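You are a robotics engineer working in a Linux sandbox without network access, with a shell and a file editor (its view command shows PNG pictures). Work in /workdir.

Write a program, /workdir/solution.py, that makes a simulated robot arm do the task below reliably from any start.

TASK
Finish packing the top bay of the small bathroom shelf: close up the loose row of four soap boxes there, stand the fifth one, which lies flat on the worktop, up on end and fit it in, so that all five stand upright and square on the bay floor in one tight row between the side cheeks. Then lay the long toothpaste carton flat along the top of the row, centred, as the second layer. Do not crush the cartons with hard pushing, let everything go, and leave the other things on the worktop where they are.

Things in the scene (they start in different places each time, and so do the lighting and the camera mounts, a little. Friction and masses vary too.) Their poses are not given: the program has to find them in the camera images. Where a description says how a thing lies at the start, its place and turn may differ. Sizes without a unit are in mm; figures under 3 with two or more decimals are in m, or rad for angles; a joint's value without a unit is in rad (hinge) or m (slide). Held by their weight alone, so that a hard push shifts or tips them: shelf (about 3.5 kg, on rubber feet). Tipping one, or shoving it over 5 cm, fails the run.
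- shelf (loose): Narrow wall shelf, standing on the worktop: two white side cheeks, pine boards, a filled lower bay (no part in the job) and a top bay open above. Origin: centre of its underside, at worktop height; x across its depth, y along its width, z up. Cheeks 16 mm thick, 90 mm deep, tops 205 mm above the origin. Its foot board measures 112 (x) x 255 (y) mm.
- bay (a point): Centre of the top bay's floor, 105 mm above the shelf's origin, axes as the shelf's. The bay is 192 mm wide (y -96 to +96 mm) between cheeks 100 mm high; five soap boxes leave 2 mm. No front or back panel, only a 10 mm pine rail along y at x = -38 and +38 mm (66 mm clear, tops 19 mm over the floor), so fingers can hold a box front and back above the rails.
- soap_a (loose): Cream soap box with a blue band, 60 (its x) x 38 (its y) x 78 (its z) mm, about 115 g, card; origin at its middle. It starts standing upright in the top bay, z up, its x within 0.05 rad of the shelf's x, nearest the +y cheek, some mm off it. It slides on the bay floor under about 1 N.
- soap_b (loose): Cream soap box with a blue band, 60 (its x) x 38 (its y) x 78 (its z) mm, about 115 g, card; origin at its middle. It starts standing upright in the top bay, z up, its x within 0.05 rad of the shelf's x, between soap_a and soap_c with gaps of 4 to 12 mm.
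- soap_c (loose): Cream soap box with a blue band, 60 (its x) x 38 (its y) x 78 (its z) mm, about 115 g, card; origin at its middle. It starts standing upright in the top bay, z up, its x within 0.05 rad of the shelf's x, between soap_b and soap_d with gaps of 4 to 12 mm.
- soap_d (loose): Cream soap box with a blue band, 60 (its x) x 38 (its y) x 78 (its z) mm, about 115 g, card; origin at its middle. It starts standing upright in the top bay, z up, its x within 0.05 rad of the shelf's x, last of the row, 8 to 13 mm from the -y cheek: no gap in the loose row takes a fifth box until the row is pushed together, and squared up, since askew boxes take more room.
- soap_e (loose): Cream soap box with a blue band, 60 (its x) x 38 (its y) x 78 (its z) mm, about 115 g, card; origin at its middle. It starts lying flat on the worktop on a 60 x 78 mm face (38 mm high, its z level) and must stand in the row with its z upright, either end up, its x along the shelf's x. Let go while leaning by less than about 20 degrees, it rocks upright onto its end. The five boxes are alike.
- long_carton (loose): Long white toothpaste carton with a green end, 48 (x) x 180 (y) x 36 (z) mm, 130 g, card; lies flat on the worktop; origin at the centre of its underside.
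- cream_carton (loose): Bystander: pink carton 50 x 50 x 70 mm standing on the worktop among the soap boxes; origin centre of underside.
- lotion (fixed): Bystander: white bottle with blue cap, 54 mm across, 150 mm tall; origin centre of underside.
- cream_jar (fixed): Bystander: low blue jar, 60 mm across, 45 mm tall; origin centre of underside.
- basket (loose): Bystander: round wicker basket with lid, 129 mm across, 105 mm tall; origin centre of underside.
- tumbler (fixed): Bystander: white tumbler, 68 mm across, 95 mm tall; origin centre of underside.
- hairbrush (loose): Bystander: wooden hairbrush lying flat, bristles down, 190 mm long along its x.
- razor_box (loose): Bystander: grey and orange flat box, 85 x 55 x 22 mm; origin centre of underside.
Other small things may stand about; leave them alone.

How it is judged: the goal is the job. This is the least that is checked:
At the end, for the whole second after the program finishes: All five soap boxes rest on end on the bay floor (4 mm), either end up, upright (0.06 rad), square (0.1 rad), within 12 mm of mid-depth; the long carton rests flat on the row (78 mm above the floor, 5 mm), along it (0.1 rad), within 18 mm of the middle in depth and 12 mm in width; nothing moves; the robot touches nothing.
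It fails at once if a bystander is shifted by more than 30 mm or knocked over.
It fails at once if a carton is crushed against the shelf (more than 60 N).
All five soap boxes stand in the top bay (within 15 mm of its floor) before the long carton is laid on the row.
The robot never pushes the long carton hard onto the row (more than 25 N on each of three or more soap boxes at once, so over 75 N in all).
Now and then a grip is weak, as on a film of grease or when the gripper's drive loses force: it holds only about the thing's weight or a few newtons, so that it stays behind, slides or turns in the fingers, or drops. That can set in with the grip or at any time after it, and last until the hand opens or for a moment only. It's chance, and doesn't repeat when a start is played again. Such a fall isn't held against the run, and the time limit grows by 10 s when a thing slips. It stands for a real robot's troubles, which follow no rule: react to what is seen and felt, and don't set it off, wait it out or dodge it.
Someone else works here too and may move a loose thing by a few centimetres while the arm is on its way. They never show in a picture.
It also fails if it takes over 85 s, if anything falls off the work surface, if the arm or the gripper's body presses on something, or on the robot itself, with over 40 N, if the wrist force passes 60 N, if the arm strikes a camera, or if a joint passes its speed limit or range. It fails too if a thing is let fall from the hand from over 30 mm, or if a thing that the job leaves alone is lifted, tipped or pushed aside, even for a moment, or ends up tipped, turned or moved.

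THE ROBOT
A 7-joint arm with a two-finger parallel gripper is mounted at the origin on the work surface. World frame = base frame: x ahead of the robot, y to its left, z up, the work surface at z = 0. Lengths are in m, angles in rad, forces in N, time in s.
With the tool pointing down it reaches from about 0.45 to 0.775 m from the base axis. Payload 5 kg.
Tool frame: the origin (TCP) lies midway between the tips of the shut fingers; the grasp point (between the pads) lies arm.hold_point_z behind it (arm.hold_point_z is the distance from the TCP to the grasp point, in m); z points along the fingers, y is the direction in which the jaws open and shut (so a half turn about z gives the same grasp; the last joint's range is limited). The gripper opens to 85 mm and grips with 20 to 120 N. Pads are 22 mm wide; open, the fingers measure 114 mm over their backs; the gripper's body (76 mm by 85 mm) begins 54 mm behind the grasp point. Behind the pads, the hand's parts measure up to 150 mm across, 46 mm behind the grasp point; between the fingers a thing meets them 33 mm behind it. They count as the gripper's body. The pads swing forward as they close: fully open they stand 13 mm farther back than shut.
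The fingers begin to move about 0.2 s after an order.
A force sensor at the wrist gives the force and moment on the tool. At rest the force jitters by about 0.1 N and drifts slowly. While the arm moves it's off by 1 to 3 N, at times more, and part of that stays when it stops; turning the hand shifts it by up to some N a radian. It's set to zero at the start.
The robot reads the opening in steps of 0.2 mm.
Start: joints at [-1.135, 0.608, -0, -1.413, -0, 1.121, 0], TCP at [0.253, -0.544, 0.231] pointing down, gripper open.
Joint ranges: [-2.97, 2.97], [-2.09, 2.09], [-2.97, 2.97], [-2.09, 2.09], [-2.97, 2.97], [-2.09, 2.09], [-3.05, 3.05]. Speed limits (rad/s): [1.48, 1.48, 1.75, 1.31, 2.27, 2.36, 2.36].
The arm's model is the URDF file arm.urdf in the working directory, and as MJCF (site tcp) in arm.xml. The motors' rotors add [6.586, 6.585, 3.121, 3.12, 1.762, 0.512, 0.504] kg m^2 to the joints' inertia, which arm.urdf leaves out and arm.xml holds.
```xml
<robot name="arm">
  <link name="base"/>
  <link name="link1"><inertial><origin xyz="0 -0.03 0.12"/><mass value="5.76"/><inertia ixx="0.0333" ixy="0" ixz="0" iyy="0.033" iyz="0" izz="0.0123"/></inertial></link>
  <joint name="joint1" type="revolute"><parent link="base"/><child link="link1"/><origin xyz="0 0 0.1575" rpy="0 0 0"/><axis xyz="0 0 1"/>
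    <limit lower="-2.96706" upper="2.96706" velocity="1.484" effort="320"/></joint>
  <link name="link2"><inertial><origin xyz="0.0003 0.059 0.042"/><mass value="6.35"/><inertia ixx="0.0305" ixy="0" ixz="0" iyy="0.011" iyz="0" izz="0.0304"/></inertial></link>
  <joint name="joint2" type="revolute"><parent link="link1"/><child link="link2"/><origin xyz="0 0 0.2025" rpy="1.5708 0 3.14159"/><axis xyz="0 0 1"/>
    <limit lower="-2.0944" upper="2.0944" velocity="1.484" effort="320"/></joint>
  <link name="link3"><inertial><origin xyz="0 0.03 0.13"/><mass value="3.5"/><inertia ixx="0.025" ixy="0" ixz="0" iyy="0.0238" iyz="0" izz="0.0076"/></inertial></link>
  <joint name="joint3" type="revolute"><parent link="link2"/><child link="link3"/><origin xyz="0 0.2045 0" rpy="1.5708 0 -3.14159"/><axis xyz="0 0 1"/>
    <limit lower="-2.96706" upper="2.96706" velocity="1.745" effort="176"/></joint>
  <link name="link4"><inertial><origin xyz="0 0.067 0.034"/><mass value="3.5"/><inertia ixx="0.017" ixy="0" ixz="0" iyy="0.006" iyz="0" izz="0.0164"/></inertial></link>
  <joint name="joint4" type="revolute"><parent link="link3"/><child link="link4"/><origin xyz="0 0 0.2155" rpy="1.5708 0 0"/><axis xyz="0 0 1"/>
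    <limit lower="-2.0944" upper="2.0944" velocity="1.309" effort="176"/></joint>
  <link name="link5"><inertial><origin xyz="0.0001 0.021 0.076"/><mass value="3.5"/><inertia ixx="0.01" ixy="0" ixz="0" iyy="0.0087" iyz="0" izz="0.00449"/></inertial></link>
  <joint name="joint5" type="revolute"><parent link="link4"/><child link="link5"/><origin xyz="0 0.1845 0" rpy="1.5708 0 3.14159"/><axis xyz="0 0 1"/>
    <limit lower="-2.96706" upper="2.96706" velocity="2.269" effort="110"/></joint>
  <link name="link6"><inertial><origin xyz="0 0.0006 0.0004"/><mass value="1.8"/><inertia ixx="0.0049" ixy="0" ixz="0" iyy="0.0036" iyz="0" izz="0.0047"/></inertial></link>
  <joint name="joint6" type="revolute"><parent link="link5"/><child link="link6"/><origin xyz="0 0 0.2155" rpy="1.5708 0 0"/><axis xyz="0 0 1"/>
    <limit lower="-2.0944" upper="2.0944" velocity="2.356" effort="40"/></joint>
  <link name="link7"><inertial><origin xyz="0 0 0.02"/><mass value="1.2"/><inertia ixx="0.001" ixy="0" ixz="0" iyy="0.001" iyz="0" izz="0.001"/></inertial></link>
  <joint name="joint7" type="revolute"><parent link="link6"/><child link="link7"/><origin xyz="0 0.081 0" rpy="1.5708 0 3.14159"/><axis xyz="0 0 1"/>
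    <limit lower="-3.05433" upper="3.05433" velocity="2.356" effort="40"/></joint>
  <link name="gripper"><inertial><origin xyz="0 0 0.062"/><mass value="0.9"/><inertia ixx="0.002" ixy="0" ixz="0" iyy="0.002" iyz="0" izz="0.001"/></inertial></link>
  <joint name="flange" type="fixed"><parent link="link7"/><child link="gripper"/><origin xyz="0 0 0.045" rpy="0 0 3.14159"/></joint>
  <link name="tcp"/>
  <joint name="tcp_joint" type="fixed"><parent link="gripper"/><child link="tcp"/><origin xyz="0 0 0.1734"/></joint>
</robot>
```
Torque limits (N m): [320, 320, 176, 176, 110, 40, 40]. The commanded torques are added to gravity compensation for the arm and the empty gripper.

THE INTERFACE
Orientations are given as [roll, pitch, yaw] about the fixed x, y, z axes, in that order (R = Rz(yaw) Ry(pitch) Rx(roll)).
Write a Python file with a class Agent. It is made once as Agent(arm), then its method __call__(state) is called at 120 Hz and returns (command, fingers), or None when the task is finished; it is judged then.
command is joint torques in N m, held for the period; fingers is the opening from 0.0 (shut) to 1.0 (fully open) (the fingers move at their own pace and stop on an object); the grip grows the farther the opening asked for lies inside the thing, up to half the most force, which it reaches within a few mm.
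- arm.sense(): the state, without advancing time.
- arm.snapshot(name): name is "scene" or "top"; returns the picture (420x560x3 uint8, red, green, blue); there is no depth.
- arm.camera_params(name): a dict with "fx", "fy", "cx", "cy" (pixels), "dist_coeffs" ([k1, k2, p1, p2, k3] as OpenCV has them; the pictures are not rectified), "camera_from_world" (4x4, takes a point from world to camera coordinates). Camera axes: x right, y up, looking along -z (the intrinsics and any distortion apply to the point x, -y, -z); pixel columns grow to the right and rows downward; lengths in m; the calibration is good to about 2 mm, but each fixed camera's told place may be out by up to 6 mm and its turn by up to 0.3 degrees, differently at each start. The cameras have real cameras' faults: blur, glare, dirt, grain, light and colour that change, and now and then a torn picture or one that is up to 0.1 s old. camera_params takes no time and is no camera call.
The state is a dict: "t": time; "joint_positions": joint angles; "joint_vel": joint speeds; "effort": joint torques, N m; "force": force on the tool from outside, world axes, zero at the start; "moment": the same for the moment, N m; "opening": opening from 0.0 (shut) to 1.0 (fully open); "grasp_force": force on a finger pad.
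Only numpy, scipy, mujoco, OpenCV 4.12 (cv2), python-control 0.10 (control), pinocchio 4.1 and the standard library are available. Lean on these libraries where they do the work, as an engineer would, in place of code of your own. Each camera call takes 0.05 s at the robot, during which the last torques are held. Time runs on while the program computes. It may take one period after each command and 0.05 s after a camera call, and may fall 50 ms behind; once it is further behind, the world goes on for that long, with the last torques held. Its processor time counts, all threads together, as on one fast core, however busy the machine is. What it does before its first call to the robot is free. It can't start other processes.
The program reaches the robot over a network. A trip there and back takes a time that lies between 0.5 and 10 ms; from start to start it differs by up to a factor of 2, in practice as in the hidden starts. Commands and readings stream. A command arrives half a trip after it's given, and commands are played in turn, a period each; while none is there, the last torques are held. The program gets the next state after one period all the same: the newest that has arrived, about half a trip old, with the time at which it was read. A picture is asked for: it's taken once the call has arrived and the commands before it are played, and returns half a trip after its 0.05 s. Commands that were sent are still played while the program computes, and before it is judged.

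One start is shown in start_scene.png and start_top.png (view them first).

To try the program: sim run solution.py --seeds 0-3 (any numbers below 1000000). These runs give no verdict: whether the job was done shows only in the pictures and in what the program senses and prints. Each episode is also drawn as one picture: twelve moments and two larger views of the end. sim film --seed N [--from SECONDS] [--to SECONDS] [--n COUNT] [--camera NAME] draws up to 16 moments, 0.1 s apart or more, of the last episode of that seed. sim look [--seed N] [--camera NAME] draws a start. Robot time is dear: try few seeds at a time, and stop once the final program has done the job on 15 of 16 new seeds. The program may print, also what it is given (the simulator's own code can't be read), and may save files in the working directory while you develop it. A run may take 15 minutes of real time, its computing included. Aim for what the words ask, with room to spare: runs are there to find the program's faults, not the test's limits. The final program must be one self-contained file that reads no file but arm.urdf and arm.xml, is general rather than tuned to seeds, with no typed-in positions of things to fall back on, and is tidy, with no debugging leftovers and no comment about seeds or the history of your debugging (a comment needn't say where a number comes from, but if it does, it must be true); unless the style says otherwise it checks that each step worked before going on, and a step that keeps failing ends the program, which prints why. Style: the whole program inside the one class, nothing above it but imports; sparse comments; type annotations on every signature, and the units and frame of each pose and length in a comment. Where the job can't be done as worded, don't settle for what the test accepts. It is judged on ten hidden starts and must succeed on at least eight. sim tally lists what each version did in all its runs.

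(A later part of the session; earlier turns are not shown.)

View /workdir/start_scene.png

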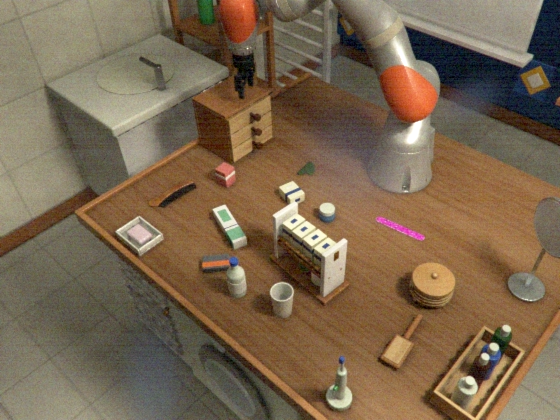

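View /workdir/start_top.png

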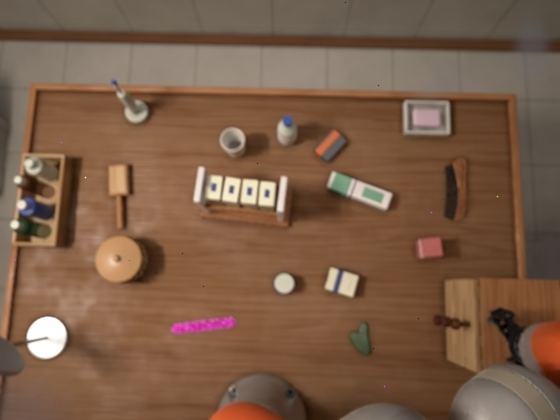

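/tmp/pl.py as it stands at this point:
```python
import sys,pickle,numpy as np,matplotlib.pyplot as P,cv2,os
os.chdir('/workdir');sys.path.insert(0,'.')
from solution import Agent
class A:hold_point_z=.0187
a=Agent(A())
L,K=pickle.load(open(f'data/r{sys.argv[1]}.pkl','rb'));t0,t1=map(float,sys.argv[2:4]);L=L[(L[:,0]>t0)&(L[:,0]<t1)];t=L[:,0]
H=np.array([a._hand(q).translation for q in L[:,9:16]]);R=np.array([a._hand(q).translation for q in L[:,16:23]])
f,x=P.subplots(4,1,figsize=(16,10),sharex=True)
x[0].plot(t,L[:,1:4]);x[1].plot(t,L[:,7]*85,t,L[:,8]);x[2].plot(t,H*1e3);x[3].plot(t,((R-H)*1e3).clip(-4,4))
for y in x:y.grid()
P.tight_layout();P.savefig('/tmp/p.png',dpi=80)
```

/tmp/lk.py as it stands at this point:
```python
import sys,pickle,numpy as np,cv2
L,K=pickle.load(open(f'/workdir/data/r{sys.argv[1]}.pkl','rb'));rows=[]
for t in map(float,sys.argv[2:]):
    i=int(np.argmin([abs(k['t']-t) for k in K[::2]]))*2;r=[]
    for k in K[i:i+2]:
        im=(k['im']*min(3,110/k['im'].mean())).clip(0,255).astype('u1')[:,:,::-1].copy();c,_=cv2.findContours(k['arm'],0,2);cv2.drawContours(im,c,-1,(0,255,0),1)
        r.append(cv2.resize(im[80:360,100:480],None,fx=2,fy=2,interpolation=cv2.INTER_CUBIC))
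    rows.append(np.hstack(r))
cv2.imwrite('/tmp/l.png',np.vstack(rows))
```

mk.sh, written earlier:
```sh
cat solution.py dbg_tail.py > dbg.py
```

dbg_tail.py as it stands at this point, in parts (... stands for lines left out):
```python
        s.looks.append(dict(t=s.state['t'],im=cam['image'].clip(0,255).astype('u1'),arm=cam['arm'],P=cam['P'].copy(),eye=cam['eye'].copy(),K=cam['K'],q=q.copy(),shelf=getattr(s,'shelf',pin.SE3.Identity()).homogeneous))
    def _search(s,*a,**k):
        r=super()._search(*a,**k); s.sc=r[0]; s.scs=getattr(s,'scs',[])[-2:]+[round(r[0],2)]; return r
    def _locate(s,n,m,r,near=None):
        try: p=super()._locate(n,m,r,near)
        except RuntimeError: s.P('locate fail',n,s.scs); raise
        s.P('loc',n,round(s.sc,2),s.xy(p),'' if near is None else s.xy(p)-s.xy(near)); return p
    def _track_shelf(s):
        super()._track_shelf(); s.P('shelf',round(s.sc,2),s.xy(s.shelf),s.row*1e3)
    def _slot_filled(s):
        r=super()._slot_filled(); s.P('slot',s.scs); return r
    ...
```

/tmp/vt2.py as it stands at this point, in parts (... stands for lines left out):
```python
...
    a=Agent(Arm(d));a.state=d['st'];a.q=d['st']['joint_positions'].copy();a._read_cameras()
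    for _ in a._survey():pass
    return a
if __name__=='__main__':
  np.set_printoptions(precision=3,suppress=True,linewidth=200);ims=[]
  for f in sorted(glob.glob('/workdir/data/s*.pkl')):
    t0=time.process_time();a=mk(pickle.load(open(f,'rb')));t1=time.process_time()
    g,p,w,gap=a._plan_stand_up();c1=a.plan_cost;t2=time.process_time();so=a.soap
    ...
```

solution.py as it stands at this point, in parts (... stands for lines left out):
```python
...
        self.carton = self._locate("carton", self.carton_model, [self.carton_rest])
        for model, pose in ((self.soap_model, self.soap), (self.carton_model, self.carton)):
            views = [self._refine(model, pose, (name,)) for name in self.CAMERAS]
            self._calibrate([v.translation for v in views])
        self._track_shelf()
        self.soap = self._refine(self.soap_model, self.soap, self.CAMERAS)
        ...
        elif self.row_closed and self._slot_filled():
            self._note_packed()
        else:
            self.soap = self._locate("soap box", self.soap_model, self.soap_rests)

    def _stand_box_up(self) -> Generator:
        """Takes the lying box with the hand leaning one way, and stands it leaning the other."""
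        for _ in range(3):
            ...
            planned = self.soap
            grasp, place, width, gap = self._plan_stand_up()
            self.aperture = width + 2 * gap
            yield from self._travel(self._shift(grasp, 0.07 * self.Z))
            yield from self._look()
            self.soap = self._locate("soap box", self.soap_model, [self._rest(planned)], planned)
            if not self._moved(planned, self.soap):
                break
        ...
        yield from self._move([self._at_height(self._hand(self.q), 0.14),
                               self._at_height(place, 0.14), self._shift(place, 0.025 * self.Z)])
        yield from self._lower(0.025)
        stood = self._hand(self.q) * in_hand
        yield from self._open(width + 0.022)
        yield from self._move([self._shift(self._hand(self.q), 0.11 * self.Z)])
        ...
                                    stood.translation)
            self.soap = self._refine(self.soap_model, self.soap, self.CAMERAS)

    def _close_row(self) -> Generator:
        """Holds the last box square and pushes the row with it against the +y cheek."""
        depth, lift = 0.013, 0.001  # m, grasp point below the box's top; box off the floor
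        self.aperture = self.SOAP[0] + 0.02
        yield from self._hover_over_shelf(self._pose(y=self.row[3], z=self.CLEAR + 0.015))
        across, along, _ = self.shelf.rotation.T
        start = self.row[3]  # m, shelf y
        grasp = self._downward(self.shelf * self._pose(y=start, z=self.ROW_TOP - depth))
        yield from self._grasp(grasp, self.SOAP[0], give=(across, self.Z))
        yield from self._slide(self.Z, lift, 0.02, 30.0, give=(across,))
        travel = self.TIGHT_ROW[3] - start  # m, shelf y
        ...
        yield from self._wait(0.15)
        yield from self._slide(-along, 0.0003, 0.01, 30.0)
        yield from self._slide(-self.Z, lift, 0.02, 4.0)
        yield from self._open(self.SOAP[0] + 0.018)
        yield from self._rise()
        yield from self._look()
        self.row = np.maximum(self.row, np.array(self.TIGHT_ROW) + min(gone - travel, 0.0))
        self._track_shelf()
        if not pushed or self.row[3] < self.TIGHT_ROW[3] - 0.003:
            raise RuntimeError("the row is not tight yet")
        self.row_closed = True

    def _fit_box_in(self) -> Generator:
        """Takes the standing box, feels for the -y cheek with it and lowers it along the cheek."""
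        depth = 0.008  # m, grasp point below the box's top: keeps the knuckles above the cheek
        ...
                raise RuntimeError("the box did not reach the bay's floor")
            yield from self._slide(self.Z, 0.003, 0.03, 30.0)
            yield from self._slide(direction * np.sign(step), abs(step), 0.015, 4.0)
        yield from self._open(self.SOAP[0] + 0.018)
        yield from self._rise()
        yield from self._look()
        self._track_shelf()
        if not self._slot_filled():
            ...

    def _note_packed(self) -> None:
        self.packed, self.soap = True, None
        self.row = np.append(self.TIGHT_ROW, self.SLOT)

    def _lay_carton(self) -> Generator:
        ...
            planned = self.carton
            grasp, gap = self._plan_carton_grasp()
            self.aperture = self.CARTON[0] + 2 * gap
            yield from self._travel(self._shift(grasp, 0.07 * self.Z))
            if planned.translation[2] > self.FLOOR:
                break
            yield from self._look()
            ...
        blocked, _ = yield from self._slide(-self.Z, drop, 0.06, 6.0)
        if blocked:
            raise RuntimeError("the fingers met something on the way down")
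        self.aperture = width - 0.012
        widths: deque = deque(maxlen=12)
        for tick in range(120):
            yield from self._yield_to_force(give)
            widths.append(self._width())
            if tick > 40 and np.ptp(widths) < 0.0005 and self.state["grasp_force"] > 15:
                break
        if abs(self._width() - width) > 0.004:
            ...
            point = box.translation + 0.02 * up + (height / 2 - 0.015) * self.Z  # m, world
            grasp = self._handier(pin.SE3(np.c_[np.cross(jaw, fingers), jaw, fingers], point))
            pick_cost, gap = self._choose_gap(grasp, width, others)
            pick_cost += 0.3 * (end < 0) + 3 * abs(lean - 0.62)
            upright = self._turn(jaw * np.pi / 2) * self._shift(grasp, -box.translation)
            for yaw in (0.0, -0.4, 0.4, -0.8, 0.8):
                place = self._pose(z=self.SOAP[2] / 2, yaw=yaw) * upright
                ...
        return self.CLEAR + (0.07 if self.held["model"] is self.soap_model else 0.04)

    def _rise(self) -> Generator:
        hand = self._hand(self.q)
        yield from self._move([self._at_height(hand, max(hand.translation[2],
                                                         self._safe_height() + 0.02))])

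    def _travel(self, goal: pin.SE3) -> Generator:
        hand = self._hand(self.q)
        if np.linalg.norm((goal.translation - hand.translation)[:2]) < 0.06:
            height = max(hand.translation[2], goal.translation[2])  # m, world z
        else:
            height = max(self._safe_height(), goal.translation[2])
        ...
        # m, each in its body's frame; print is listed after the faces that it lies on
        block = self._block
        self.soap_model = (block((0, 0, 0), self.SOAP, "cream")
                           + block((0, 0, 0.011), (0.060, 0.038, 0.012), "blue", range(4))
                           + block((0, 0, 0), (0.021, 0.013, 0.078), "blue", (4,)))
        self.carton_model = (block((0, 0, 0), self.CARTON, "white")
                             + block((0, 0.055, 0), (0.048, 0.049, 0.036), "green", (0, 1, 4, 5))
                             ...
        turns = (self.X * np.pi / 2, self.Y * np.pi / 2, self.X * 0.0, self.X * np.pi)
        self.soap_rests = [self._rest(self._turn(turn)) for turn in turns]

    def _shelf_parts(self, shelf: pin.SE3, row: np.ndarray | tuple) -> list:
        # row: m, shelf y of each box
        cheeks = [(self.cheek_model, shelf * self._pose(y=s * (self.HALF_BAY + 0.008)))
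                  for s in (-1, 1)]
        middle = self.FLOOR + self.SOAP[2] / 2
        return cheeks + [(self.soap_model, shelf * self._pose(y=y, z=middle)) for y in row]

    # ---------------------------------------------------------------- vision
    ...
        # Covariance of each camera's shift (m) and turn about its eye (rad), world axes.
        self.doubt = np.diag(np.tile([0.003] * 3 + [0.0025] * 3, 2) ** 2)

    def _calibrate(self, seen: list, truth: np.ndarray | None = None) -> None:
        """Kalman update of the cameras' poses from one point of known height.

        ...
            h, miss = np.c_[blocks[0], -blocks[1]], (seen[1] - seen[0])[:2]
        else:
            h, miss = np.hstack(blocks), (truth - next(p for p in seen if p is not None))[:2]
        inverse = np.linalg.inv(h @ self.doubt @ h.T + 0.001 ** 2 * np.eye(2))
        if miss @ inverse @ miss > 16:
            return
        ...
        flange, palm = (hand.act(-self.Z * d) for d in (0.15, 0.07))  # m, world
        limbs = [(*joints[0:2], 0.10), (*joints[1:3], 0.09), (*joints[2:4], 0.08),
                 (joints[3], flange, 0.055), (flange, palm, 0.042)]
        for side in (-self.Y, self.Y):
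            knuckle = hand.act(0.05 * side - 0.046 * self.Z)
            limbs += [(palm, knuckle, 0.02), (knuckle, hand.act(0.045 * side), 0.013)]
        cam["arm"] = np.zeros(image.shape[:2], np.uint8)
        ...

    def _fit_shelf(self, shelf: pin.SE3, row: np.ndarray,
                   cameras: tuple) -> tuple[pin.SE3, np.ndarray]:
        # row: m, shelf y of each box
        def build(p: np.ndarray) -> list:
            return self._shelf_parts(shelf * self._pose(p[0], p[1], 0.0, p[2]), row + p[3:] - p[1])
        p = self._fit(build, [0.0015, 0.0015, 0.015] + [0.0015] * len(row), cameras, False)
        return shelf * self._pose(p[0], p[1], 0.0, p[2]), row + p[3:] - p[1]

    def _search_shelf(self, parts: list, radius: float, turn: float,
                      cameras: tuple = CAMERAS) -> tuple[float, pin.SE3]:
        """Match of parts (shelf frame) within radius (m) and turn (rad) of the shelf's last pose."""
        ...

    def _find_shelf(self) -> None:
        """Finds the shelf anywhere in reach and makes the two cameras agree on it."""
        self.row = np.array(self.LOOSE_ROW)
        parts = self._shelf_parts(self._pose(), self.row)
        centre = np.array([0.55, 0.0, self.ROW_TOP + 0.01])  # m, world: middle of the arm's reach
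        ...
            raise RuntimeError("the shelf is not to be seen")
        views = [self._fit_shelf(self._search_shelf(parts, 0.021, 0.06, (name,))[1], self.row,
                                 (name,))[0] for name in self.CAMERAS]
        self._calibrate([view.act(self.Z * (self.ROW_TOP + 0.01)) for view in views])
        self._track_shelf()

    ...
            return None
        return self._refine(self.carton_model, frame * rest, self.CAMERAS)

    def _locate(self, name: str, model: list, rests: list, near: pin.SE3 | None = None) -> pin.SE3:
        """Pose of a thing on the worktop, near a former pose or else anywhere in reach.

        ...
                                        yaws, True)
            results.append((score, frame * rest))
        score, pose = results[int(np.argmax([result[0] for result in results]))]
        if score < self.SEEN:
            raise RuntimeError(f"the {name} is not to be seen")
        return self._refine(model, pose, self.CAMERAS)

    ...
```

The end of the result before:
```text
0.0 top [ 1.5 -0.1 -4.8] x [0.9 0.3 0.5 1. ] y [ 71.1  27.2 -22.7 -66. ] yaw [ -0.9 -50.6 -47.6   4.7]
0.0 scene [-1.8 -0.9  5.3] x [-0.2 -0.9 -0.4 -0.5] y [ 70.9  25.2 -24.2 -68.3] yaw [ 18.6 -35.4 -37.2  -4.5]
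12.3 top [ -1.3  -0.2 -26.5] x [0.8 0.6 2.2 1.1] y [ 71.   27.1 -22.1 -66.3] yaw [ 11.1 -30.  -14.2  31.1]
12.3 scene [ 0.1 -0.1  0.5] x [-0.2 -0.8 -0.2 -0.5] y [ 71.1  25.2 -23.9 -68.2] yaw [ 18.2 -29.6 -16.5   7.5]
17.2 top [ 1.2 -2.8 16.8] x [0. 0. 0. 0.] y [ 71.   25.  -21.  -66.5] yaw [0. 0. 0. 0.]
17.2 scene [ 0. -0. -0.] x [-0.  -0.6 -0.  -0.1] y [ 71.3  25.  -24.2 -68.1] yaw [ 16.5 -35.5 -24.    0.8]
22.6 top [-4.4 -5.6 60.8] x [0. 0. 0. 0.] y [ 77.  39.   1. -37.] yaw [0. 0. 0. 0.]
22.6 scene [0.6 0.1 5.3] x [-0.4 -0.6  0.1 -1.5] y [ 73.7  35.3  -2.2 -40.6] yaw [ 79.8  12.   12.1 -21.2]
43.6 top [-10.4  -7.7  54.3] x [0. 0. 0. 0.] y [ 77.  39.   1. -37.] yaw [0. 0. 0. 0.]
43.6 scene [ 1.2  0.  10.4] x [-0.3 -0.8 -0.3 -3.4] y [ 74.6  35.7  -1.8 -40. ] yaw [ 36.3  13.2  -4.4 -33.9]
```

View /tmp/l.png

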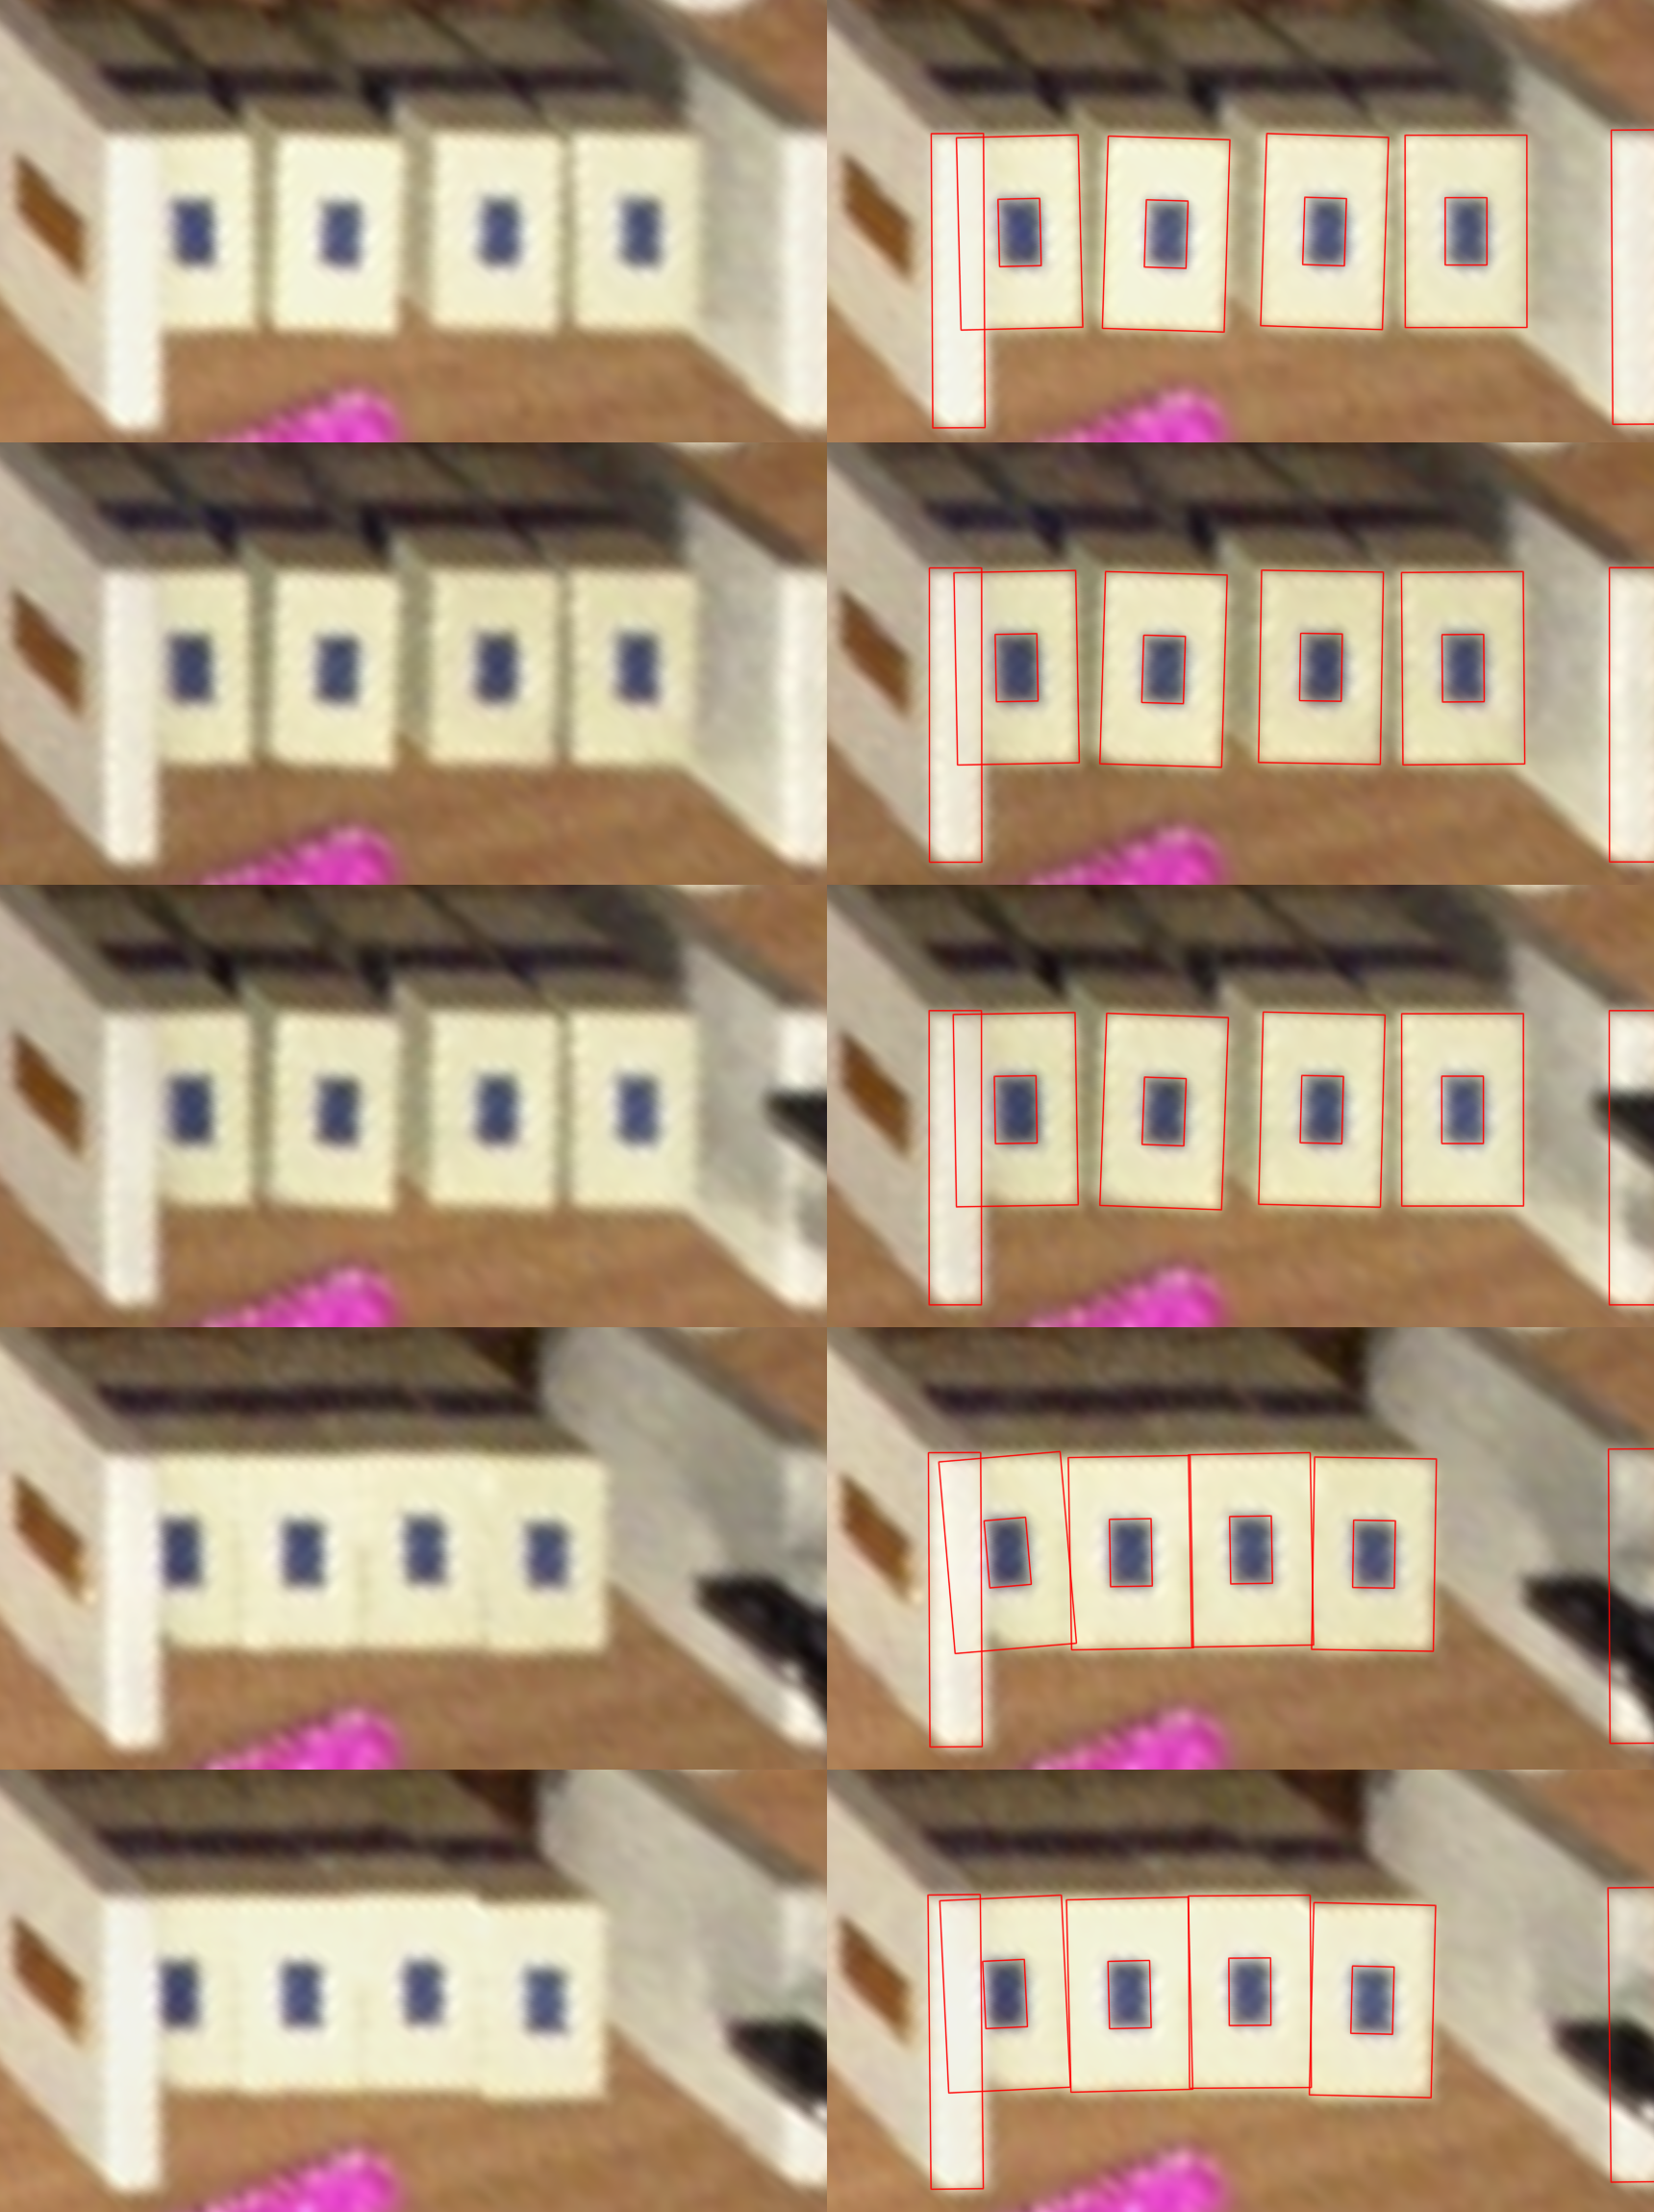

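```bash
cd /workdir; python - <<'E'
s=open('solution.py').read()
def rep(a,b,n=1):
    global s
    assert s.count(a)>=1,a
    s=s.replace(a,b)
def cut(a,b,new):
    global s
    i=s.index(a);j=s.index(b,i);s=s[:i]+new+s[j:]
rep('''block((0, 0, 0), (0.021, 0.013, 0.078), "blue", (4,))''','''block((0, 0, 0), (0.020, 0.012, 0.0796), "blue", (4, 5))''')
rep("(0.060, 0.038, 0.012)","(0.0608, 0.0388, 0.012)")
rep('''        for side in (-self.Y, self.Y):
            knuckle''','''        for joint, half, radius in ((4, 0.055, 0.08), (6, 0.025, 0.075)):
            limbs.append((*(self.data.oMi[joint].act(s * half * self.Z) for s in (-1, 1)), radius))
        for side in (-self.Y, self.Y):
            knuckle''')
cut("        stood = self._hand(self.q) * in_hand","    def _close_row",'''        stood = self.soap = self._hand(self.q) * in_hand
        yield from self._open(width + 0.022)
        if self.row_closed:
            yield from self._travel(self._downward(self._footprint(stood) * self._pose(z=0.2)))
        else:
            yield from self._travel(self._downward(self.shelf * self._over_last_box()))
        yield from self._look()
        self.soap = self._locate("standing box", self.soap_model, [self._rest(stood)], stood)

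        # The hand has put the box at a known place, which corrects the cameras.
        if not self._moved(stood, self.soap, 0.012):
            for name, cam in self.cams.items():
                if self._shown(cam, self.soap):
                    seen = self._refine(self.soap_model, self.soap, (name,))
                    self._calibrate({name: seen.translation}, stood.translation)
            self.soap = self._refine(self.soap_model, self.soap, self.CAMERAS)
            self._track_shelf()

    def _over_last_box(self) -> pin.SE3:
        return self._pose(y=self.row[3, 1], z=self.CLEAR + 0.04)  # shelf frame

''')
rep("self._hover_over_shelf(self._pose(y=self.row[3], z=self.CLEAR + 0.015))","self._hover_over_shelf(self._over_last_box())")
rep("start = self.row[3]  #","start = self.row[3, 1]  #")
cut('''        yield from self._open(self.SOAP[0] + 0.018)
        yield from self._rise()
        yield from self._look()
        self.row = np.max''',"    def _fit_box_in",'''        left = self._hand(self.q).translation  # m, world
        yield from self._open(self.SOAP[0] + 0.018)
        yield from self._rise()
        yield from self._look()
        self.row[:, 1] = np.maximum(self.row[:, 1], np.add(self.TIGHT_ROW, min(gone - travel, 0)))
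        self._track_shelf()

        # The pads have centred the box on the hand, which shows the camera's error across the bay.
        seen = self.shelf.act(np.r_[self.row[3], self.ROW_TOP])  # m, world
        self._calibrate({"scene": seen}, seen + across * ((left - seen) @ across))
        self._track_shelf()
        if not pushed or self.row[3, 1] < self.TIGHT_ROW[3] - 0.004:
            raise RuntimeError("the row is not tight yet")
        self.row_closed = True

''')
rep("self.row = np.append(self.TIGHT_ROW, self.SLOT)","self.row = np.vstack([self.row, (0.0, self.SLOT)])")
rep("self._calibrate([v.translation for v in views])","self._calibrate({name: view.translation for name, view in zip(self.CAMERAS, views)})")
rep("self._calibrate([view.act(self.Z * (self.ROW_TOP + 0.01)) for view in views])","self._calibrate({name: view.act(self.Z * centre[2]) for name, view in zip(self.CAMERAS, views)})")
cut("    def _calibrate","        inverse = np.linalg.inv(h",'''    def _calibrate(self, seen: dict, truth: np.ndarray | None = None) -> None:
        """Kalman update of the cameras' poses from one point of known height (m, world).

        seen: where both cameras put it, or where one does and truth says where it is.
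        """
        drift = dict.fromkeys(self.CAMERAS, np.zeros((2, 6)))
        for name, point in seen.items():
            ray = point - self.cams[name]["eye"]
            drift[name] = np.c_[np.eye(2), -ray[:2] / ray[2]] @ np.c_[np.eye(3), -pin.skew(ray)]
        if truth is None:
            h, miss = np.c_[drift["top"], -drift["scene"]], (seen["scene"] - seen["top"])[:2]
        else:
            h, miss = np.c_[drift["top"], drift["scene"]], (truth - point)[:2]
''')
rep("row: np.ndarray | tuple) -> list:\n        # row: m, shelf y of each box","row: np.ndarray) -> list:\n        # row: m, shelf x and y of each box")
rep("self._pose(y=y, z=middle)) for y in row]","self._pose(x, y, middle)) for x, y in row]")
cut("        # row: m, shelf y of each box\n        def build","    def _search_shelf",'''        # row: m, shelf x and y of each box; only the boxes that the hand takes leave mid-depth
        def unpack(p: np.ndarray) -> tuple[pin.SE3, np.ndarray]:
            moves = np.c_[np.r_[0, 0, 0, p[len(row) + 3:]], p[3:len(row) + 3] - p[1]]
            return shelf * self._pose(p[0], p[1], 0.0, p[2]), row + moves

        def build(p: np.ndarray) -> list:
            return self._shelf_parts(*unpack(p))

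        steps = [0.0015, 0.0015, 0.015] + [0.0015] * (2 * len(row) - 3)
        return unpack(self._fit(build, steps, cameras, False))

''')
rep("self.row = np.array(self.LOOSE_ROW)","self.row = np.c_[np.zeros(4), self.LOOSE_ROW]  # m, shelf x and y of each box")
rep("yield from self._travel(self._shift(grasp, 0.07 * self.Z))\n            yield from self._look()\n            self.soap","yield from self._travel(self._shift(grasp, 0.09 * self.Z))\n            yield from self._look()\n            self.soap")
rep('''            pick_cost += 0.3 * (end < 0) + 3 * abs(lean - 0.62)
''','''            sight = point - scene["eye"]  # m, world; a hand along this line hides the box
            pick_cost += 3 * abs(lean - 0.62) + 4 * (fingers @ sight > 0.96 * np.linalg.norm(sight))
''')
rep('''        self.aperture = width - 0.012
        widths''','''        widths''')
rep('''            yield from self._yield_to_force(give)
            widths.append(self._width())
            if tick > 40''','''            self.aperture = width + max(0.005 - 0.06 * tick * self.DT, -0.012)
            yield from self._yield_to_force((self.Z, *give))
            widths.append(self._width())
            if tick > 55''')
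rep("self._grasp(grasp, self.SOAP[0], give=(across, self.Z))","self._grasp(grasp, self.SOAP[0], give=(across,))")
rep('''        hand = self._hand(self.q)
        if np.linalg.norm((goal.translation - hand.translation)[:2]) < 0.06:
''','''        hand = self._hand(self.q)
        if np.linalg.norm((goal.translation - hand.translation)[:2]) < 0.06 \\
                and hand.rotation[:, 2] @ goal.rotation[:, 2] > 0.9:
''')
cut("        else:\n            self.soap = self._locate(\"soap box\", self.soap_model, self.soap_rests)","    def _stand_box_up",'''        else:
            try:
                self.soap = self._locate("soap box", self.soap_model, [self._rest(self.soap)],
                                         self.soap, 0.8)
            except RuntimeError:
                self.soap = self._locate("soap box", self.soap_model, self.soap_rests)

''')
rep("rests: list, near: pin.SE3 | None = None) -> pin.SE3:","rests: list, near: pin.SE3 | None = None,\n                least: float = SEEN) -> pin.SE3:")
rep("        if score < self.SEEN:\n            raise RuntimeError(f","        if score < least:\n            raise RuntimeError(f")
open('solution.py','w').write(s)
t=open('dbg_tail.py').read()
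t=t.replace("near=None):","near=None,least=Base.SEEN):").replace("(n,m,r,near)","(n,m,r,near,least)").replace("s.row*1e3)","s.row[:,1]*1e3,s.row[3:,0]*1e3)")
t+='''    def _calibrate(s,seen,truth=None):
        if truth is not None: s.P('calib',[(k,(truth-v)*1e3) for k,v in seen.items()])
        super()._calibrate(seen,truth)
'''
open('dbg_tail.py','w').write(t)
E
cat > /tmp/vt3.py <<'E'
exec(open('/tmp/vt2.py').read().split("if __name__")[0])
R=[]
for f in sorted(glob.glob('/workdir/data/s*.pkl')):
    a=mk(pickle.load(open(f,'rb')));v=[a._fit_shelf(a.shelf,a.row,(c,)) for c in a.CAMERAS]
    d=v[0][0].actInv(v[1][0]);R.append(np.r_[d.translation[:2],d.rotation[1,0],(v[1][1]-v[0][1])[:,1],v[0][1][3],v[1][1][3]]*1e3)
np.set_printoptions(precision=1,suppress=True,linewidth=200);print(np.mean(R,0),np.std(R,0))
E
OMP_NUM_THREADS=1 python /tmp/vt3.py; sh mk.sh; sim run dbg.py --seeds 0-1
```

```text
[ -0.1   0.4   4.5  -0.2  -1.1  -1.   -1.1  -0.  -65.9  -0.2 -66.9] [0.4 0.4 4.9 1.  0.6 0.6 0.5 0.6 1.  0.7 0.9]
seed 0: ran (47.3 s, 2.57 s of it while the program computed)
  peaks (forces smoothed over 0.04 s; joint_speed as a share of its limit): {'wrist_N': 14.5, 'joint_speed': 0.67}
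  printed:
    id 75256813
    [0.2] shelf 0.83 [ 466.3  151.8    0.  -243.5] [ 71.2  25.4 -23.3 -67.3] [0.4]
    [0.2] loc soap box 0.9 [ 395.9 -145.2   19.  3040.7] 
    [0.2] loc carton 0.94 [ 588.2 -305.3   18.   611.2] 
    [0.2] shelf 0.84 [ 465.7  152.     0.  -243. ] [ 71.2  25.4 -23.4 -67.3] [0.3]
    [4.2] loc soap box 0.91 [ 395.1 -145.2   19.  3037.3] [-0.1 -0.2  0.  -4.2]
    [6.3] grip 58.7 64 [ 0.1 -0.2 -0.7]
    [11.4] slide [-0. -0. -1.] 37.0 True 24.4 F [2.8 0.2 8.7] at [  83.  -365.3   59.6]
    [14.1] loc standing box 0.91 [ 454.3 -224.1   39.  2244.9] [-1.   0.9 -0.6  3.3]
    [14.1] calib [('top', array([ 0.9, -1. ,  0.6]))]
    [14.1] calib [('scene', array([ 0.3, -0.2,  0.6]))]
    [14.1] shelf 0.84 [ 466.6  151.6    0.  -242.5] [ 70.6  24.8 -24.5 -68.4] [0.2]
    [14.9] shelf 0.84 [ 466.6  151.3    0.  -239.7] [ 71.1  24.9 -24.2 -68. ] [0.]
    [17.0] grip 58.7 64 [-0.2 -0.3 -0.9]
    [18.4] slide [0.2 1.  0. ] 37.0 True 29.5 F [ -1.3 -10.    1.9] at [ -0.1 -38.5 171.4]
    [19.8] shelf 0.71 [ 466.3  151.6    0.  -242. ] [ 74.   36.3  -1.5 -39.9] [0.2]
    [19.8] calib [('scene', array([ 0.2, -0. ,  0. ]))]
    [19.8] shelf 0.72 [ 466.4  151.6    0.  -241.5] [ 74.   36.3  -1.4 -39.9] [0.1]
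    [22.3] loc standing box 0.95 [ 455.3 -225.2   39.  2236.6] [  0.1  -0.1   0.  -12. ]
    [24.2] grip 58.5 64 [ 0.2  0.  -0.6]
    [26.4] shelf 0.64 [ 466.3  151.7    0.  -244.5] [ 74.1  36.2  -1.5 -39.8] [0.3]
    [28.8] slide [-0.2 -1.  -0. ] 13.0 True 8.4 F [-0.   2.4  0.6] at [ -0.  -78.4 262. ]
    [31.3] slide [-0. -0. -1.] 91.0 True 86.2 F [-2.2 -1.1 18.2] at [ -0.  -77.6 175.8]
    [32.4] shelf 0.8 [ 466.3  151.1    0.  -241.6] [ 74.7  36.6  -1.1 -39.9] [-0.1]
    [32.4] slot [0.81, 0.84, 0.84]
    [36.3] loc carton 0.83 [ 588.5 -305.9   18.   605.1] [ 0.9 -0.8  0.  -8. ]
    [38.2] grip 46.7 62 [-0.3 -0.5 -1.3]
    [42.1] shelf 0.68 [ 466.1  152.7    0.  -251.4] [ 72.8  35.   -3.  -40.8 -80.6] [0.7 0.6]
    [44.5] slide [-0. -0. -1.] 40.0 True 33.4 F [-1.8 -0.8 13.8] at [ -0.   -0.  209.6]
    [45.5] carton on row 0.66 [  -1.    -2.4  201.  3139.4]
    46.0 s: five boxes in the row and the carton on top.
seed 1: ran (49.33 s, 2.61 s of it while the program computed)
  peaks (forces smoothed over 0.04 s; joint_speed as a share of its limit): {'wrist_N': 15.15, 'joint_speed': 0.68}
  printed:
    id 75255252
    [0.2] shelf 0.88 [547.  293.5   0.  223.1] [ 69.9  23.1 -19.9 -66.9] [-0.5]
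    [0.2] loc soap box 0.92 [ 401.5 -197.1   19.  2977.5] 
    [0.2] loc carton 0.89 [ 550.6 -235.8   18.  -330.2] 
    [0.2] shelf 0.9 [547.6 294.2   0.  223.4] [ 69.7  23.1 -20.  -66.9] [-0.4]
    [4.1] loc soap box 0.89 [ 402.  -196.3   19.  2974.7] [-0.   0.1  0.  -4.5]
    [6.2] grip 58.9 64 [-0.1 -0.3 -1.3]
    [12.3] slide [-0. -0. -1.] 37.0 True 31.2 F [-1.3  4.4 11. ] at [-262.5 -501.    52.8]
    [15.4] loc standing box 0.9 [ 404.  -249.6   39.  2979.5] [2.  6.9 6.2 0.4]
    [15.4] calib [('top', array([-1.9, -6.8, -6.2]))]
    [15.4] calib [('scene', array([-0.7, -0.6, -6.2]))]
    [15.4] shelf 0.86 [545.6 289.2   0.  224.5] [ 69.1  22.8 -20.7 -67.4] [-0.1]
    [16.2] shelf 0.85 [545.6 289.2   0.  223.7] [ 69.2  22.9 -20.6 -67.7] [-0.3]
    [18.4] grip 58.7 65 [-0.1 -0.5  1.5]
    [19.9] slide [-0.2  1.   0. ] 36.7 True 29.8 F [ 2.8 -9.4  0.6] at [ -0.1 -37.9 171.4]
    [21.2] shelf 0.88 [545.6 289.1   0.  221.9] [ 76.8  37.9  -0.3 -38.6] [-0.7]
    [21.2] calib [('scene', array([0.7, 0.1, 0. ]))]
    [21.2] shelf 0.88 [546.  289.2   0.  221.4] [ 77.2  38.3  -0.4 -38.6] [-0.7]
    [25.1] loc standing box 0.93 [ 402.4 -256.2   39.  2980.5] [ 0.4 -0.1  0.  -0.4]
    [27.1] grip 58.5 64 [-0.1  0.2 -1.1]
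    [30.5] shelf 0.79 [546.1 289.4   0.  223.4] [ 76.5  37.2   0.1 -38.7] [-0.9]
    [32.9] slide [ 0.2 -1.  -0. ] 13.0 True 7.4 F [-0.9  2.2  0.4] at [ -0.  -77.4 262. ]
    [35.4] slide [-0. -0. -1.] 91.0 True 86.1 F [-2.  -1.1 13.4] at [ -0.  -76.6 175.9]
    [36.5] shelf 0.71 [546.5 289.3   0.  230.3] [ 76.8  37.8  -0.6 -39.7] [-1.6]
    [36.5] slot [0.72, 0.84, 0.84]
    [39.2] loc carton 0.83 [ 549.7 -241.6   18.  -324.3] [-1.4 -6.7  0.   4.6]
    [41.2] grip 46.7 62 [ 0.5 -0.  -1.3]
    [44.1] shelf 0.79 [546.1 289.    0.  223.4] [ 76.9  38.1   0.5 -38.1 -77.2] [-0.7 -0.6]
    [46.5] slide [-0. -0. -1.] 40.0 True 33.3 F [-1.7 -0.9 12.3] at [ -0.   -0.  209.7]
    [47.5] carton on row 0.69 [ -0.5  -1.3 201.   -5.2]
    48.0 s: five boxes in the row and the carton on top.
seed 0 drawn, picture: /workdir/pics/film_16_0.png
seed 1 drawn, picture: /workdir/pics/film_16_1.png
2 run
```

View /workdir/pics/film_16_1.png

```bash
cd /workdir; python /tmp/pl.py 75255252 5 48; python /tmp/lk.py 75255252 15.4 36.5 47.5
```

View /tmp/p.png

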